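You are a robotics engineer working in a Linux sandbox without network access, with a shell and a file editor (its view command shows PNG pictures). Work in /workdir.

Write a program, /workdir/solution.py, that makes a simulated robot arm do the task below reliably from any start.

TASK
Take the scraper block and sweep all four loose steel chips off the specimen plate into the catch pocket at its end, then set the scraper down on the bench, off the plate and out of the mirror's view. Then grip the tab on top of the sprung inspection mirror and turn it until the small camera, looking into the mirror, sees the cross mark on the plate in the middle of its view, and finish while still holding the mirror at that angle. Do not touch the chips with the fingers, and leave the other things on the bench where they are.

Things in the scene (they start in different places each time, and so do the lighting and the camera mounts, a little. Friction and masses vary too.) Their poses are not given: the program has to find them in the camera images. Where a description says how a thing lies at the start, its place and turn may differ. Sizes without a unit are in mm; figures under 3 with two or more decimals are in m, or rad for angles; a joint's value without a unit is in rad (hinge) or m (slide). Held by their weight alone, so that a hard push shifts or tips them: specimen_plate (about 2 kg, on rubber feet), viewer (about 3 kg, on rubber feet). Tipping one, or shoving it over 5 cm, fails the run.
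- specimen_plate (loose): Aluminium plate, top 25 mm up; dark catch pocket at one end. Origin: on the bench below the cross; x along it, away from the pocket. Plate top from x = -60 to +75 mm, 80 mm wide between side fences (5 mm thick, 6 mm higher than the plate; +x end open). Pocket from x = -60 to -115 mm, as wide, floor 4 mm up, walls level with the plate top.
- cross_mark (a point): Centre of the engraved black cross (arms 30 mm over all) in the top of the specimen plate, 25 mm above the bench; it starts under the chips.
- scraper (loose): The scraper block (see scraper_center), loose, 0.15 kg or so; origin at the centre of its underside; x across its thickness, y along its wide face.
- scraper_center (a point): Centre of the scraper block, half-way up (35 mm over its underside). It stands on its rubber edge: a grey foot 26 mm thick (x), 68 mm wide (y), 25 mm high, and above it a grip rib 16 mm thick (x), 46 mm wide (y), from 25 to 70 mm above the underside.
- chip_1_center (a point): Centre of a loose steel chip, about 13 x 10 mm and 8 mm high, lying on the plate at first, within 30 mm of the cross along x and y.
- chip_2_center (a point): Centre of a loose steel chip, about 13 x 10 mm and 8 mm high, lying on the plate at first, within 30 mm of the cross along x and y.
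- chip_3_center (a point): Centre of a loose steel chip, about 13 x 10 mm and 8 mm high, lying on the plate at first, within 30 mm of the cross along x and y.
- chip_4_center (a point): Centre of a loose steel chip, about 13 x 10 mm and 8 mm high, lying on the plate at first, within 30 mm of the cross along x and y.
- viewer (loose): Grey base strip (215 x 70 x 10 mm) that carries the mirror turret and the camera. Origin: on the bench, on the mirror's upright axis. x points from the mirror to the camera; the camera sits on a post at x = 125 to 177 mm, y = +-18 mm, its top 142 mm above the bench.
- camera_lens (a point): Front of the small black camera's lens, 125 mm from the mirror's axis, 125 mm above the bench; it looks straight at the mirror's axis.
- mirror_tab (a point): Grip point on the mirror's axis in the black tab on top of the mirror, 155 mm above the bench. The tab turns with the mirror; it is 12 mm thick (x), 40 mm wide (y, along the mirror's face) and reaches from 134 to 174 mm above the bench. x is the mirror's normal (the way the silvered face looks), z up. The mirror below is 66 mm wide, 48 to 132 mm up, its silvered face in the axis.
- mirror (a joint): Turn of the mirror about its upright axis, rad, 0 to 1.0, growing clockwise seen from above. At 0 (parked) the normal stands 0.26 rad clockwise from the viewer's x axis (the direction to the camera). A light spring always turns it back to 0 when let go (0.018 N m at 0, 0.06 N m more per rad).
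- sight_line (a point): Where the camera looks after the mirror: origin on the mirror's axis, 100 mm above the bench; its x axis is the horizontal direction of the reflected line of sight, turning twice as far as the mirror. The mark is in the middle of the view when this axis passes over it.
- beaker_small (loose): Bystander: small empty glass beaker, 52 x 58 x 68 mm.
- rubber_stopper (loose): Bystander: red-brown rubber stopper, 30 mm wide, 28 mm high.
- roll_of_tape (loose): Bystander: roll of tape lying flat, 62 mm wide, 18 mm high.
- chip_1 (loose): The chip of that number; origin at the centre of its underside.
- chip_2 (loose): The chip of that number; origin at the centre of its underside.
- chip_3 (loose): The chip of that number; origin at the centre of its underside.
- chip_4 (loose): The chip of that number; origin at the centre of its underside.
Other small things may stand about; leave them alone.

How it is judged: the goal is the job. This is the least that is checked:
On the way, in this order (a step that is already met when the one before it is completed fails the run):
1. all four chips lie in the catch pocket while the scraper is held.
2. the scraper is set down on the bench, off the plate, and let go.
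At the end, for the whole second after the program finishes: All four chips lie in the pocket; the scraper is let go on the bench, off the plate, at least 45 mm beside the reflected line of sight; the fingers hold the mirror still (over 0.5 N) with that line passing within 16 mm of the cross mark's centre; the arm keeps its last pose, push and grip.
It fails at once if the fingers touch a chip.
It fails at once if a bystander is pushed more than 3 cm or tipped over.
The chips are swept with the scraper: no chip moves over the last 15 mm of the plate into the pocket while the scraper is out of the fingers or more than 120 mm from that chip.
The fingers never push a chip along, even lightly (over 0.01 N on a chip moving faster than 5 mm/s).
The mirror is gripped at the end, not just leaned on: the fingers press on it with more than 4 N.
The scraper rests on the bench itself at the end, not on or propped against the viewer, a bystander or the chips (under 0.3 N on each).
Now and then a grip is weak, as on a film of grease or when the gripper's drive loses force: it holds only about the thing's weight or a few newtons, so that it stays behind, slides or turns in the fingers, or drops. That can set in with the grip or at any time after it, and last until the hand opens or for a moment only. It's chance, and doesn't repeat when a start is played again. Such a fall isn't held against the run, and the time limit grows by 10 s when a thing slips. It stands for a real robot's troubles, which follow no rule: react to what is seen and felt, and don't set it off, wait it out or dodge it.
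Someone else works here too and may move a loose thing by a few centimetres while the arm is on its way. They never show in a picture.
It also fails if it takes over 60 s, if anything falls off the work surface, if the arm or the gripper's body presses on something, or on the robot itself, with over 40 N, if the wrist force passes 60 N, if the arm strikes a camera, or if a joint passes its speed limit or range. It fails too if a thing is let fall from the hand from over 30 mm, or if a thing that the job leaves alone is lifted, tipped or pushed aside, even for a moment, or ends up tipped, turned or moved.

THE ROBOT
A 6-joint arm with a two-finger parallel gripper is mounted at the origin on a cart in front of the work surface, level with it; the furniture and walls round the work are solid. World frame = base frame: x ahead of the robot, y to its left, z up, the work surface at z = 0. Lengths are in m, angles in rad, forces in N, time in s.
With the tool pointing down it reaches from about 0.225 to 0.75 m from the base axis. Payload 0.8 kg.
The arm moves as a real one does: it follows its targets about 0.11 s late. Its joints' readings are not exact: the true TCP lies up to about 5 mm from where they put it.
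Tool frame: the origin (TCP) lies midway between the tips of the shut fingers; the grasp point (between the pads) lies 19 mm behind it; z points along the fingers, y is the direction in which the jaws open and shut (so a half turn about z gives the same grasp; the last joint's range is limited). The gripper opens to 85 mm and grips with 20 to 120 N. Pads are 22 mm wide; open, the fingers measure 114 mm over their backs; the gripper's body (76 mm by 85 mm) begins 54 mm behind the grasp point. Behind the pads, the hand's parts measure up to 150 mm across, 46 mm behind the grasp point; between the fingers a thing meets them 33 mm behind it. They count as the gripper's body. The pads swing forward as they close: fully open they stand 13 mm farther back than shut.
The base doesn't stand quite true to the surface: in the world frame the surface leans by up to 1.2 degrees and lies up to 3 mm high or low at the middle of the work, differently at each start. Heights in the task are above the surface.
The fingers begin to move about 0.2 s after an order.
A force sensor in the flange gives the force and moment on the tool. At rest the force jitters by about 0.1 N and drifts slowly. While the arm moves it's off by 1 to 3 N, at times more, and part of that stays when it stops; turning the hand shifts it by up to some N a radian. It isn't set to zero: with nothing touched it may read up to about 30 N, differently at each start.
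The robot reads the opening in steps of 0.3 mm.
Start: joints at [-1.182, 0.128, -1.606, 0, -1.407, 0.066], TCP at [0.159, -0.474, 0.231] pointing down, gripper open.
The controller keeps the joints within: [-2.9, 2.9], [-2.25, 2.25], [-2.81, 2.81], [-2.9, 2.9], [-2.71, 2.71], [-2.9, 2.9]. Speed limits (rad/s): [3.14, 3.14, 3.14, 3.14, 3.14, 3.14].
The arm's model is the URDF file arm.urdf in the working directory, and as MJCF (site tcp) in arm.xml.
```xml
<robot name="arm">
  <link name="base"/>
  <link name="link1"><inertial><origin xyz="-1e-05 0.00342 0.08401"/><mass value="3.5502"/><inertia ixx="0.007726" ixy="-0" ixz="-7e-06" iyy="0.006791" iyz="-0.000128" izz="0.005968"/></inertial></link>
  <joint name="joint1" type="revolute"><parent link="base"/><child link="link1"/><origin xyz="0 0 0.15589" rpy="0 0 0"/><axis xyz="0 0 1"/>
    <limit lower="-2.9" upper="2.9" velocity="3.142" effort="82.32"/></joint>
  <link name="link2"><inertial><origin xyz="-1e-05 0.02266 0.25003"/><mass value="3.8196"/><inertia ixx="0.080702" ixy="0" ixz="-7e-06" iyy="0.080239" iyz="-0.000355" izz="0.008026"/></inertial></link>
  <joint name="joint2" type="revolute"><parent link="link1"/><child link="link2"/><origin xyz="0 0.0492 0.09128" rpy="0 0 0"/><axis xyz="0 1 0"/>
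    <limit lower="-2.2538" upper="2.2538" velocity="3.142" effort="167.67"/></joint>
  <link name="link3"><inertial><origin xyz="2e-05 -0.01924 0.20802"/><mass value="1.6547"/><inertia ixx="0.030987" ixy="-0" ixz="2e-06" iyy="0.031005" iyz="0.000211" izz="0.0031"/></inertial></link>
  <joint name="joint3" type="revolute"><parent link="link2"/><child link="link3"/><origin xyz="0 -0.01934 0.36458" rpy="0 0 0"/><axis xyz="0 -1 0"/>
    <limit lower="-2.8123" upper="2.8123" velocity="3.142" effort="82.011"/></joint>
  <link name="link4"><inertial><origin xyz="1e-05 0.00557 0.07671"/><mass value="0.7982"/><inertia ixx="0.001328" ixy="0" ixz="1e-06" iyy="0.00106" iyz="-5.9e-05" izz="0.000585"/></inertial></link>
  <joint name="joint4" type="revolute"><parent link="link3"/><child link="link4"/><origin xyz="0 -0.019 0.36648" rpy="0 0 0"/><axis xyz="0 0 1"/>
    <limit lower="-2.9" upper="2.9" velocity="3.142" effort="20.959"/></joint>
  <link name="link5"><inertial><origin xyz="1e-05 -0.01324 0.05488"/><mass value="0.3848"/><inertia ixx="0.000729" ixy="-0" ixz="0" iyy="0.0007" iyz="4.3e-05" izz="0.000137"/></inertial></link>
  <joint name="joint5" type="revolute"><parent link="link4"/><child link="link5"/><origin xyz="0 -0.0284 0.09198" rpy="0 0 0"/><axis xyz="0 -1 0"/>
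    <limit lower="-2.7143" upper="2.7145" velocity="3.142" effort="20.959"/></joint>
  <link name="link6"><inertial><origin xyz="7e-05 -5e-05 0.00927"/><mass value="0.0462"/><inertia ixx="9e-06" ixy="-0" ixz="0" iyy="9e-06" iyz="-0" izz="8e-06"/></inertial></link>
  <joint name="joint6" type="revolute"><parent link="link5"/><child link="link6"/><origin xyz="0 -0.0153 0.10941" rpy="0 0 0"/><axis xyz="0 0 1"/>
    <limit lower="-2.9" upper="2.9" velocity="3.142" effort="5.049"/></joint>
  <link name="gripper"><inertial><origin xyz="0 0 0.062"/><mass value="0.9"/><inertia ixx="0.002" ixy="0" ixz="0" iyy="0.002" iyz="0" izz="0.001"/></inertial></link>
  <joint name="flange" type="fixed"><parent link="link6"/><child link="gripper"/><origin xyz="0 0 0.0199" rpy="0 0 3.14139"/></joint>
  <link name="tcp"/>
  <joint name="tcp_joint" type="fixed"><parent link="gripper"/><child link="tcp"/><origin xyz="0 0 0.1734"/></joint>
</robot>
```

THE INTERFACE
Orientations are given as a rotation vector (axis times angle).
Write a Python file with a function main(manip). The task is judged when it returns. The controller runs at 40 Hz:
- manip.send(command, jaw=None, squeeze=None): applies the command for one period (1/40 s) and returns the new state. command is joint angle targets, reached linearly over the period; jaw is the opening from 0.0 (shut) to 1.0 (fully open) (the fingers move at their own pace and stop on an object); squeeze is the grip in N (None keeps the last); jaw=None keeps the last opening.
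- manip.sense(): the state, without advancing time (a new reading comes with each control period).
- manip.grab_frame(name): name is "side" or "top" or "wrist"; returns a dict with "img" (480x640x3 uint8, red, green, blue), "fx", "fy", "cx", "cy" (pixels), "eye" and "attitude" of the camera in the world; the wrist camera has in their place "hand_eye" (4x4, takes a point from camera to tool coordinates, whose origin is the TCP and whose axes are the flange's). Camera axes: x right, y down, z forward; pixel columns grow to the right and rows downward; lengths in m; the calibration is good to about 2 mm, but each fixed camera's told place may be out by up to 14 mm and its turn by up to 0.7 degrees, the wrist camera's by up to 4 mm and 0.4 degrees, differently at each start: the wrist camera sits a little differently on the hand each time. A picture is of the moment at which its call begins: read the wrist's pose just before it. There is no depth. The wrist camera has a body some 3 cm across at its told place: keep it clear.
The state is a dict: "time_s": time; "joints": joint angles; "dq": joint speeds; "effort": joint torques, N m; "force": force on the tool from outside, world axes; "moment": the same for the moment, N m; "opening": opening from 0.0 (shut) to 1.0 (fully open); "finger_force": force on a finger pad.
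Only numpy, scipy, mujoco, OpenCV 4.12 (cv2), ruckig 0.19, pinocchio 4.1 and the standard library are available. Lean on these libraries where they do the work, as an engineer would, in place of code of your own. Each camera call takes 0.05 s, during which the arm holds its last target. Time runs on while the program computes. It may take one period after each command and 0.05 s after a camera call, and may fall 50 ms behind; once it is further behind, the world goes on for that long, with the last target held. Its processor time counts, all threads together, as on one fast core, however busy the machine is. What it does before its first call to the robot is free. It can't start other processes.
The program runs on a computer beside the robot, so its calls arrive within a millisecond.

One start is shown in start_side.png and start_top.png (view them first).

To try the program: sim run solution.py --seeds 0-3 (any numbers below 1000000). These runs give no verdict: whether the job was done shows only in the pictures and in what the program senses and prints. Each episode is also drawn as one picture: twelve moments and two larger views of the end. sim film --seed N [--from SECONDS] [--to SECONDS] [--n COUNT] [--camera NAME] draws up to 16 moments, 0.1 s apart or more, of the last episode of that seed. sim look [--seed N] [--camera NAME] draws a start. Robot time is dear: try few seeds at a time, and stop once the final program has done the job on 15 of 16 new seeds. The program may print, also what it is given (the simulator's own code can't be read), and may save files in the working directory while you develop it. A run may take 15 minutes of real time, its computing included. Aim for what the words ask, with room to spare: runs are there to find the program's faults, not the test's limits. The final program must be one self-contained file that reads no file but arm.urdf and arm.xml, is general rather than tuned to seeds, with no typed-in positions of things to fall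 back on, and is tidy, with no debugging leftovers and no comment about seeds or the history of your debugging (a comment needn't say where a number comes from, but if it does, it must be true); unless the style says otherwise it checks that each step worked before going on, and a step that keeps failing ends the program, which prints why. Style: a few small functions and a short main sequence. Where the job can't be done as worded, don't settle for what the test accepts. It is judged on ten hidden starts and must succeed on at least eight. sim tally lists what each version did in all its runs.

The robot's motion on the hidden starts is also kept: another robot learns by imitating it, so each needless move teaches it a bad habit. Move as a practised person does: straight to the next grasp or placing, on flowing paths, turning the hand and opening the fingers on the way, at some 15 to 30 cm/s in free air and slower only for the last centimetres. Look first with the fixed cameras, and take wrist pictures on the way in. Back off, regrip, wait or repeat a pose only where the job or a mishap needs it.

View /workdir/start_side.png

View /workdir/start_top.png

```bash
cd /workdir; ls -la; cat arm.xml; sim --help; nproc; python3 --version
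```

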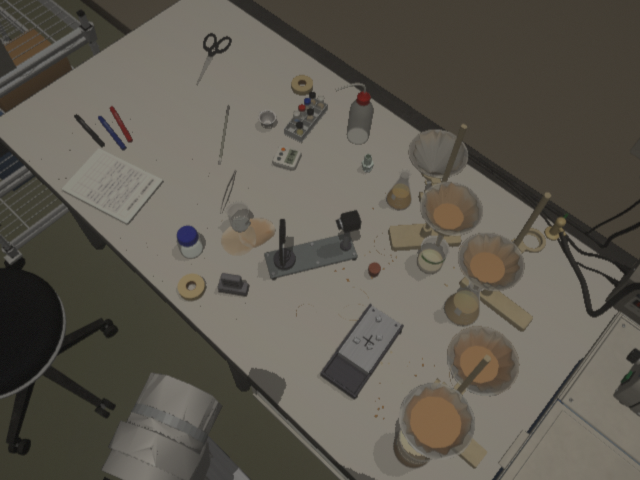

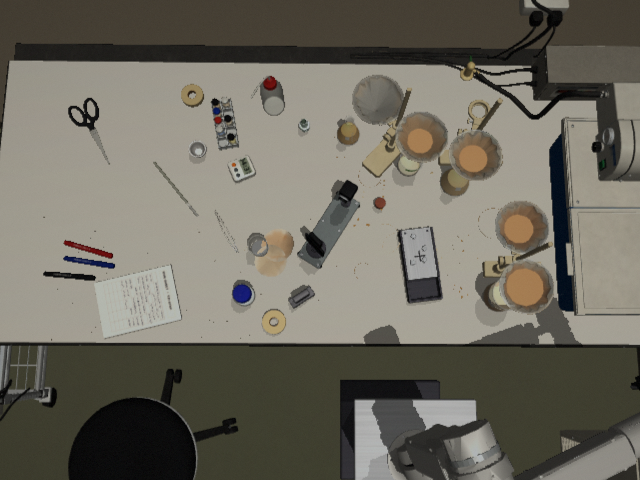

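```text
total 768
drwxr-xr-x  3 agent agent   4096 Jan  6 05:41 .
drwxr-xr-x 23 root  root    4096 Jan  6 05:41 ..
-rw-r--r--  1 agent agent   3029 Jan  1  1970 arm.urdf
-rw-r--r--  1 agent agent   2066 Jan  1  1970 arm.xml
drwxr-xr-x  2 agent agent   4096 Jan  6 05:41 pics
-rw-r--r--  1 agent agent 357100 Jan  1  1970 start_side.png
-rw-r--r--  1 agent agent 401690 Jan  1  1970 start_top.png
<mujoco model="arm">
  <compiler angle="radian" eulerseq="XYZ"/>
  <worldbody>
    <body name="link1" pos="0 0 0.15589" euler="0 0 0">
      <joint name="joint1" axis="0 0 1" range="-2.9 2.9" armature="1.72"/>
      <inertial pos="-1e-05 0.00342 0.08401" mass="3.5502" fullinertia="0.007726 0.006791 0.005968 -0 -7e-06 -0.000128"/>
      <body name="link2" pos="0 0.0492 0.09128" euler="0 0 0">
        <joint name="joint2" axis="0 1 0" range="-2.2538 2.2538" armature="4.19"/>
        <inertial pos="-1e-05 0.02266 0.25003" mass="3.8196" fullinertia="0.080702 0.080239 0.008026 0 -7e-06 -0.000355"/>
        <body name="link3" pos="0 -0.01934 0.36458" euler="0 0 0">
          <joint name="joint3" axis="0 -1 0" range="-2.8123 2.8123" armature="1.53"/>
          <inertial pos="2e-05 -0.01924 0.20802" mass="1.6547" fullinertia="0.030987 0.031005 0.0031 -0 2e-06 0.000211"/>
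          <body name="link4" pos="0 -0.019 0.36648" euler="0 0 0">
            <joint name="joint4" axis="0 0 1" range="-2.9 2.9" armature="0.281"/>
            <inertial pos="1e-05 0.00557 0.07671" mass="0.7982" fullinertia="0.001328 0.00106 0.000585 0 1e-06 -5.9e-05"/>
            <body name="link5" pos="0 -0.0284 0.09198" euler="0 0 0">
              <joint name="joint5" axis="0 -1 0" range="-2.7143 2.7145" armature="0.278"/>
              <inertial pos="1e-05 -0.01324 0.05488" mass="0.3848" fullinertia="0.000729 0.0007 0.000137 -0 0 4.3e-05"/>
              <body name="link6" pos="0 -0.0153 0.10941" euler="0 0 0">
                <joint name="joint6" axis="0 0 1" range="-2.9 2.9" armature="0.0121"/>
                <inertial pos="7e-05 -5e-05 0.00927" mass="0.0462" fullinertia="9e-06 9e-06 8e-06 -0 0 -0"/>
                <body name="gripper" pos="0 0 0.0199" euler="0 0 3.14139">
                  <inertial pos="0 0 0.062" mass="0.9" diaginertia="0.002 0.002 0.001"/>
                  <site name="tcp" pos="0 0 0.1734"/>
                </body>
              </body>
            </body>
          </body>
        </body>
      </body>
    </body>
  </worldbody>
</mujoco>usage: sim [-h] {run,look,film,tally} ...

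positional arguments:
  {run,look,film,tally}

options:
  -h, --help            show this help message and exit
4
Python 3.13.15
```

```bash
cd /workdir; for c in run look film tally; do sim $c --help; done; sim look --seed 1; ls pics
```

```text
usage: sim run [-h] [--seeds SEEDS] [--film] program

positional arguments:
  program

options:
  -h, --help     show this help message and exit
  --seeds SEEDS
  --film
usage: sim look [-h] [--seed SEED] [--camera CAMERA]

options:
  -h, --help       show this help message and exit
  --seed SEED
  --camera CAMERA
usage: sim film [-h] [--seed SEED] [--from START] [--to STOP] [--n N]
                [--camera CAMERA]

options:
  -h, --help       show this help message and exit
  --seed SEED
  --from START
  --to STOP
  --n N
  --camera CAMERA
usage: sim tally [-h] [program]

positional arguments:
  program

options:
  -h, --help  show this help message and exit
picture: /workdir/pics/look_1.png
look_1.png
```

View /workdir/pics/look_1.png

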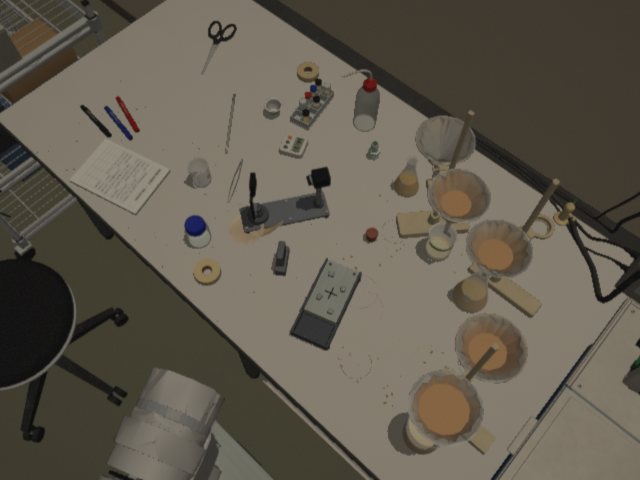

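```bash
cd /workdir; mkdir -p data; cat > probe.py <<'E'
import pickle, time, os, numpy as np
def main(manip):
    s=manip.sense()
    d={n:manip.grab_frame(n) for n in ("top","side","wrist")}
    d['s']=s
    k=len([f for f in os.listdir('/workdir/data') if f.startswith('p')])
    pickle.dump(d,open('/workdir/data/p%d_%d.pkl'%(k,os.getpid()),'wb'))
    np.set_printoptions(precision=4,suppress=True)
    print(k,s)
    for n in ("top","side","wrist"): print(n,{a:b for a,b in d[n].items() if a!='img'})
E
time sim run probe.py --seeds 0-1; ls data pics; sim tally
```

```bash
cd /workdir; for s in 2 3 4 5 6 7 8 9 10 11 12 13; do sim look --seed $s --camera top; done; ls pics
```

```text
seed 0: ran (1.45 s)
  peaks (forces smoothed over 0.04 s; joint_speed as a share of its limit): {'wrist_N': 0.02, 'joint_speed': 0.0}
  printed:
    1 {'time_s': 0.0, 'joints': array([-1.1823,  0.1282, -1.6073,  0.0001, -1.407 ,  0.0659]), 'dq': array([ 0.0018, -0.0013, -0.0039, -0.0016, -0.0026, -0.    ]), 'effort': array([ -0.0669, -17.513 ,  12.7693,  -0.5431,   0.0201,   0.0073]), 'force': array([  3.4226,   6.2538, -10.4545]), 'moment': array([ 0.2104, -0.0166,  0.0602]), 'finger_force': 0.0, 'opening': 0.9991803278688525}
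    top {'fx': 634.1542454748296, 'fy': 634.1542454748296, 'cx': 332.63797043832324, 'cy': 231.2198569322003, 'eye': array([0.3145, 0.2274, 1.6847]), 'attitude': array([-2.1229,  2.1313, -0.1737])}
    side {'fx': 597.6601736334512, 'fy': 597.6601736334512, 'cx': 313.4379930669568, 'cy': 239.2021652496209, 'eye': array([ 0.1007, -0.2339,  1.2538]), 'attitude': array([-2.4162,  1.0941, -0.2495])}
    wrist {'fx': 532.9564468480518, 'fy': 532.9564468480518, 'cx': 312.04790353653124, 'cy': 240.89127282094677, 'hand_eye': array([[ 0.0004, -0.9445, -0.3285,  0.0837],
           [ 1.    ,  0.0005, -0.0002, -0.0209],
           [ 0.0004, -0.3285,  0.9445, -0.1433],
           [ 0.    ,  0.    ,  0.    ,  1.    ]])}
seed 1: ran (1.45 s)
  peaks (forces smoothed over 0.04 s; joint_speed as a share of its limit): {'wrist_N': 0.02, 'joint_speed': 0.0}
  printed:
    0 {'time_s': 0.0, 'joints': array([-1.1823,  0.1286, -1.6073,  0.0001, -1.407 ,  0.0659]), 'dq': array([-0.0007,  0.0008, -0.0024, -0.0006,  0.0038,  0.0029]), 'effort': array([  0.2564, -15.4731,  12.7563,  -0.5016,   0.0292,   0.0169]), 'force': array([ 0.8417, -6.1933, -2.7021]), 'moment': array([0.0253, 0.0049, 0.015 ]), 'finger_force': 0.0, 'opening': 0.9991803278688525}
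    top {'fx': 634.1542454748296, 'fy': 634.1542454748296, 'cx': 332.63797043832324, 'cy': 231.2198569322003, 'eye': array([0.3315, 0.2403, 1.6751]), 'attitude': array([-2.13  ,  2.1708, -0.1464])}
    side {'fx': 597.6601736334512, 'fy': 597.6601736334512, 'cx': 313.4379930669568, 'cy': 239.2021652496209, 'eye': array([ 0.1393, -0.2143,  1.2879]), 'attitude': array([-2.4702,  1.0954, -0.2368])}
    wrist {'fx': 532.9564468480518, 'fy': 532.9564468480518, 'cx': 312.04790353653124, 'cy': 240.89127282094677, 'hand_eye': array([[ 0.0004, -0.9445, -0.3285,  0.0837],
           [ 1.    ,  0.0005, -0.0002, -0.0209],
           [ 0.0004, -0.3285,  0.9445, -0.1433],
           [ 0.    ,  0.    ,  0.    ,  1.    ]])}
2 run
data:
p0_946.pkl
p1_947.pkl

pics:
look_1.png
version 1, probe.py: 2 runs, on seeds 0-1; peak wrist force 0 N, highest fall 0 mm, largest shift of a thing to be left alone 0 mm
The program as it stands hasn't run.

real	0m5.158s
user	0m0.027s
sys	0m0.004s
```

```text
picture: /workdir/pics/look_2.png
picture: /workdir/pics/look_3.png
picture: /workdir/pics/look_4.png
picture: /workdir/pics/look_5.png
picture: /workdir/pics/look_6.png
picture: /workdir/pics/look_7.png
picture: /workdir/pics/look_8.png
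picture: /workdir/pics/look_9.png
picture: /workdir/pics/look_10.png
picture: /workdir/pics/look_11.png
picture: /workdir/pics/look_12.png
picture: /workdir/pics/look_13.png
look_1.png
look_10.png
look_11.png
look_12.png
look_13.png
look_2.png
look_3.png
look_4.png
look_5.png
look_6.png
look_7.png
look_8.png
look_9.png
```

```bash
cd /workdir; python3 -c "
import cv2,numpy as np
ims=[cv2.resize(cv2.imread(f'pics/look_{s}.png')[130:360,200:540],None,fx=1.6,fy=1.6,interpolation=cv2.INTER_CUBIC) for s in range(2,14)]
cv2.imwrite('m.png',np.vstack([np.hstack(ims[i*3:i*3+3]) for i in range(4)]))
import pickle,glob
d=pickle.load(open(glob.glob('data/p1*')[0],'rb'))
a=cv2.resize(d['top']['img'][160:340,260:470],None,fx=4,fy=4,interpolation=cv2.INTER_CUBIC)
b=cv2.resize(d['side']['img'][200:400,200:410],None,fx=3.6,fy=3.6,interpolation=cv2.INTER_CUBIC)
cv2.imwrite('m2.png',np.hstack([a,b])[...,::-1]); cv2.imwrite('m3.png',d['wrist']['img'][...,::-1])
"
```

View /workdir/m.png

View /workdir/m2.png

View /workdir/m3.png

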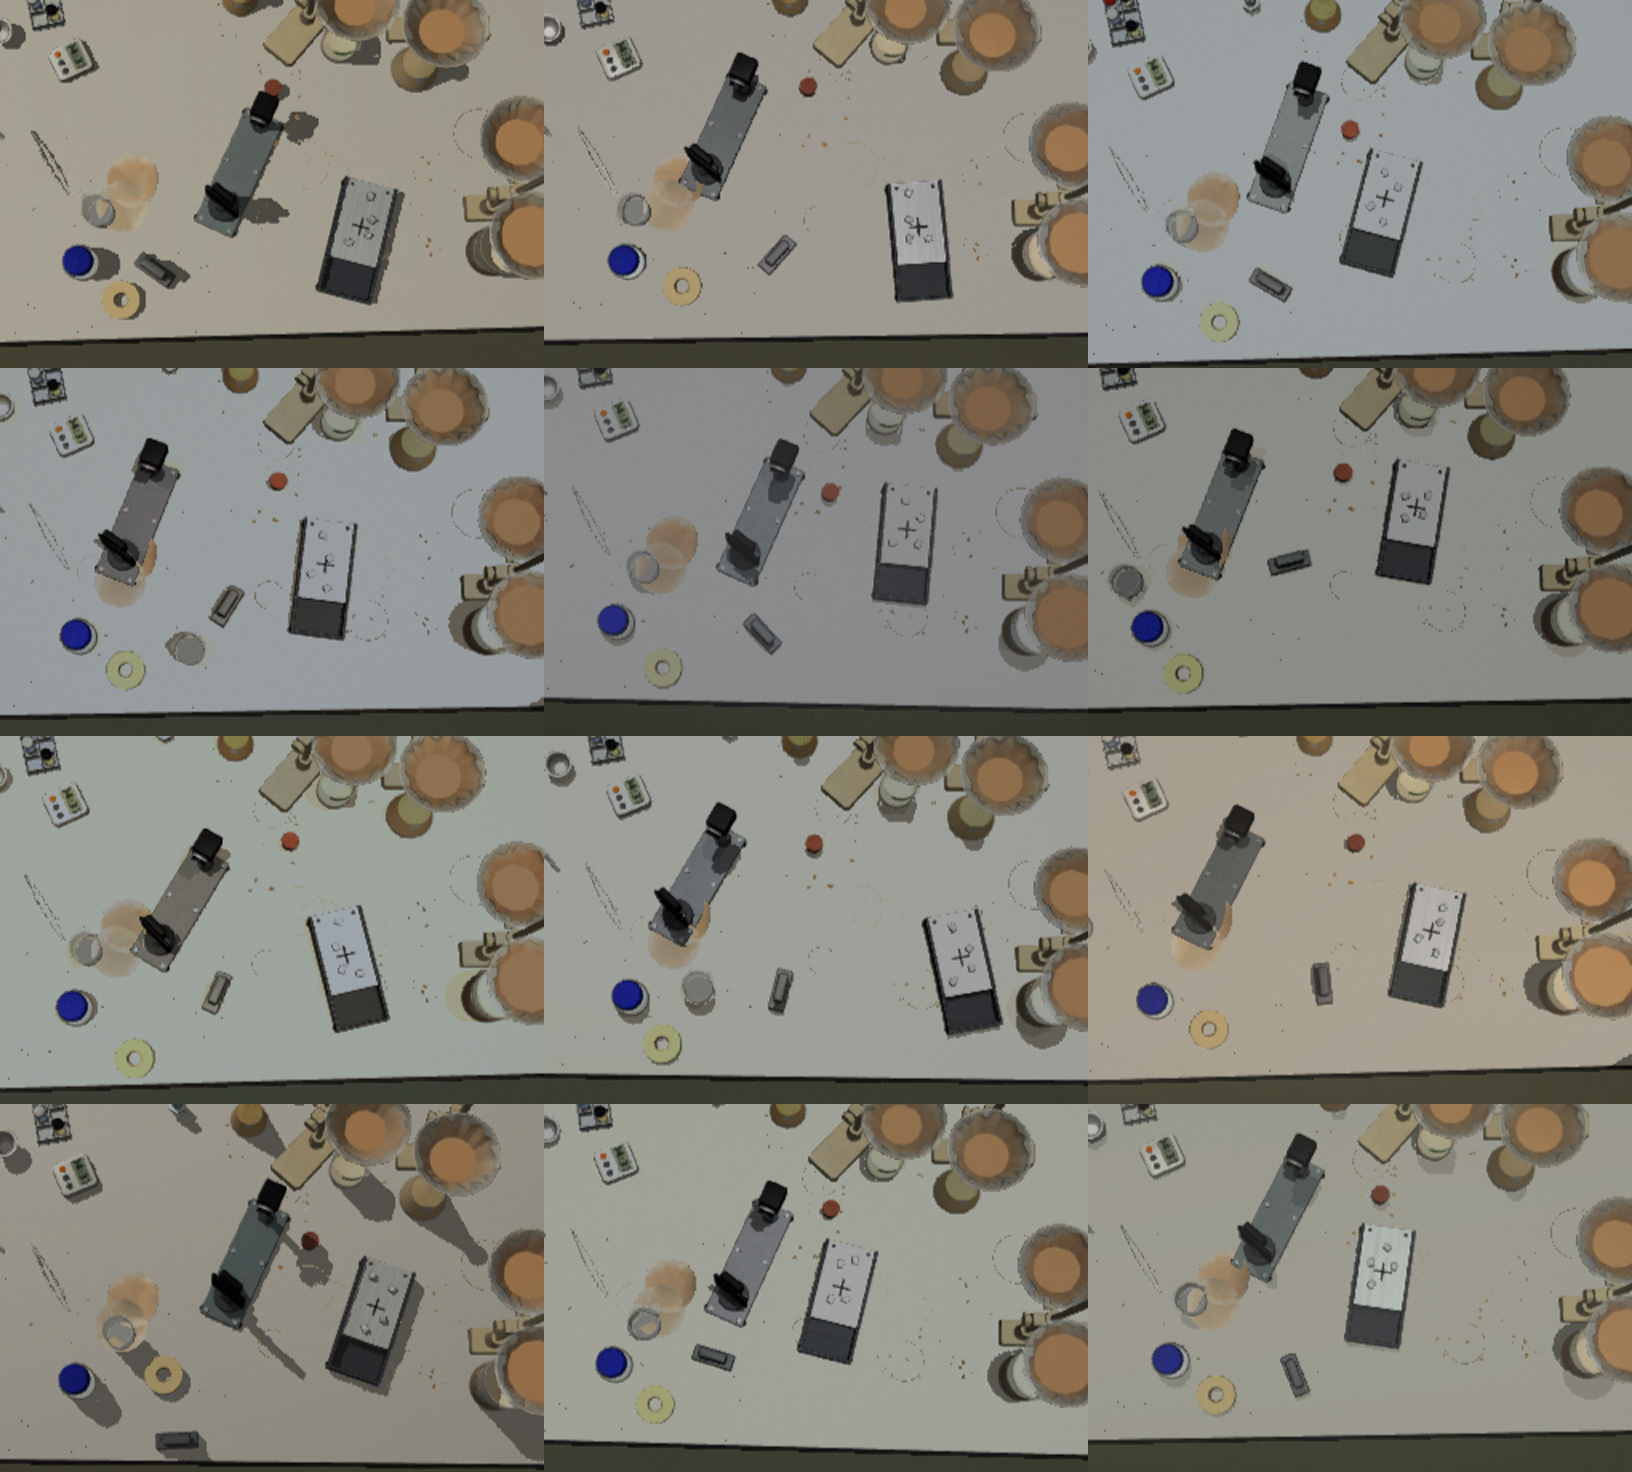

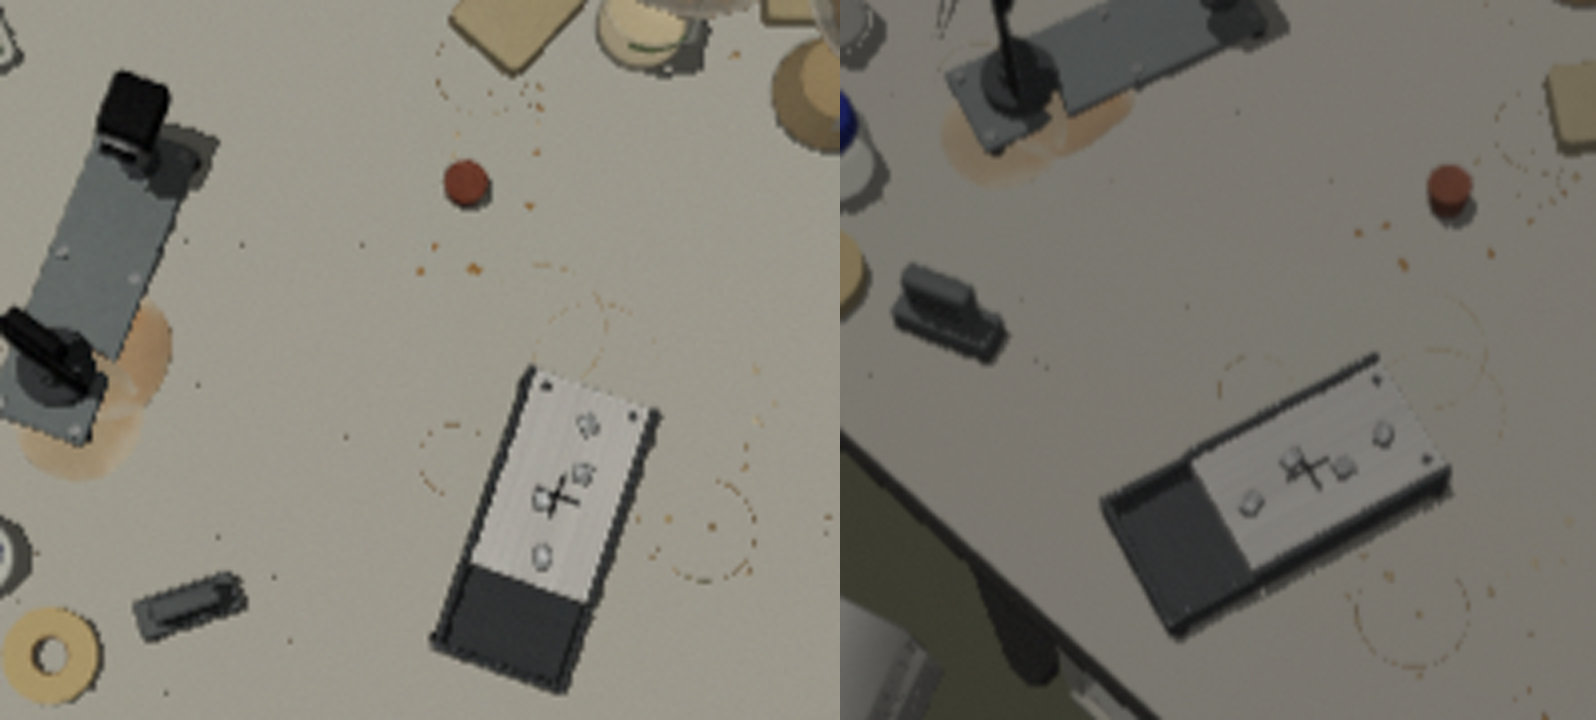

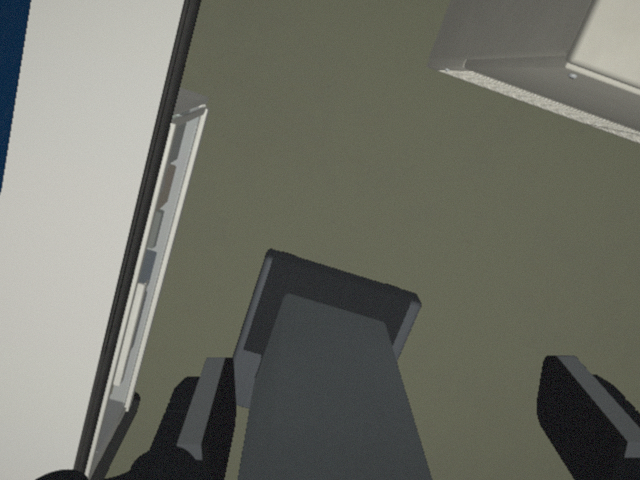

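```bash
cd /workdir; cat > rect.py <<'E'
import cv2,numpy as np,pickle,glob,mujoco
from scipy.spatial.transform import Rotation as Ro
d=pickle.load(open(glob.glob('data/p1*')[0],'rb'))
def proj(f,P):
    R=Ro.from_rotvec(f['attitude']).as_matrix(); c=(P-f['eye'])@R
    return np.stack([f['fx']*c[...,0]/c[...,2]+f['cx'],f['fy']*c[...,1]/c[...,2]+f['cy']],-1)
def ray(f,u,v):
    return Ro.from_rotvec(f['attitude']).as_matrix()@np.array([(u-f['cx'])/f['fx'],(v-f['cy'])/f['fy'],1])
out=[]
for n in('top','side'):
    X,Y=np.meshgrid(np.arange(1.0,0.1,-.001),np.arange(.6,-.6,-.001),indexing='ij')
    uv=proj(d[n],np.stack([X,Y,0*X],-1)).astype(np.float32)
    im=cv2.remap(d[n]['img'],uv[...,0],uv[...,1],cv2.INTER_CUBIC)
    for k in range(0,900,100): cv2.line(im,(0,k),(1200,k),(0,255,0)); cv2.putText(im,'%.1f'%(1-k/1000),(0,k+12),0,.5,(255,0,0))
    for k in range(0,1200,100): cv2.line(im,(k,0),(k,900),(0,255,0)); cv2.putText(im,'%.1f'%(.6-k/1000),(k,890),0,.5,(255,0,0))
    out.append(im)
cv2.imwrite('m.png',np.vstack(out)[...,::-1])
m=mujoco.MjModel.from_xml_path('arm.xml');D=mujoco.MjData(m);D.qpos[:]=d['s']['joints'];mujoco.mj_forward(m,D)
print(D.site_xpos,D.site_xmat.reshape(3,3))
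E
python3 rect.py
```

View /workdir/m.png

```text
[[ 0.15851194 -0.47385468  0.23085244]] [[ 3.17207370e-01 -9.48356174e-01 -2.27942565e-04]
 [-9.48355719e-01 -3.17207441e-01  9.31993248e-04]
 [-9.56166628e-04 -7.94644917e-05 -9.99999540e-01]]
```

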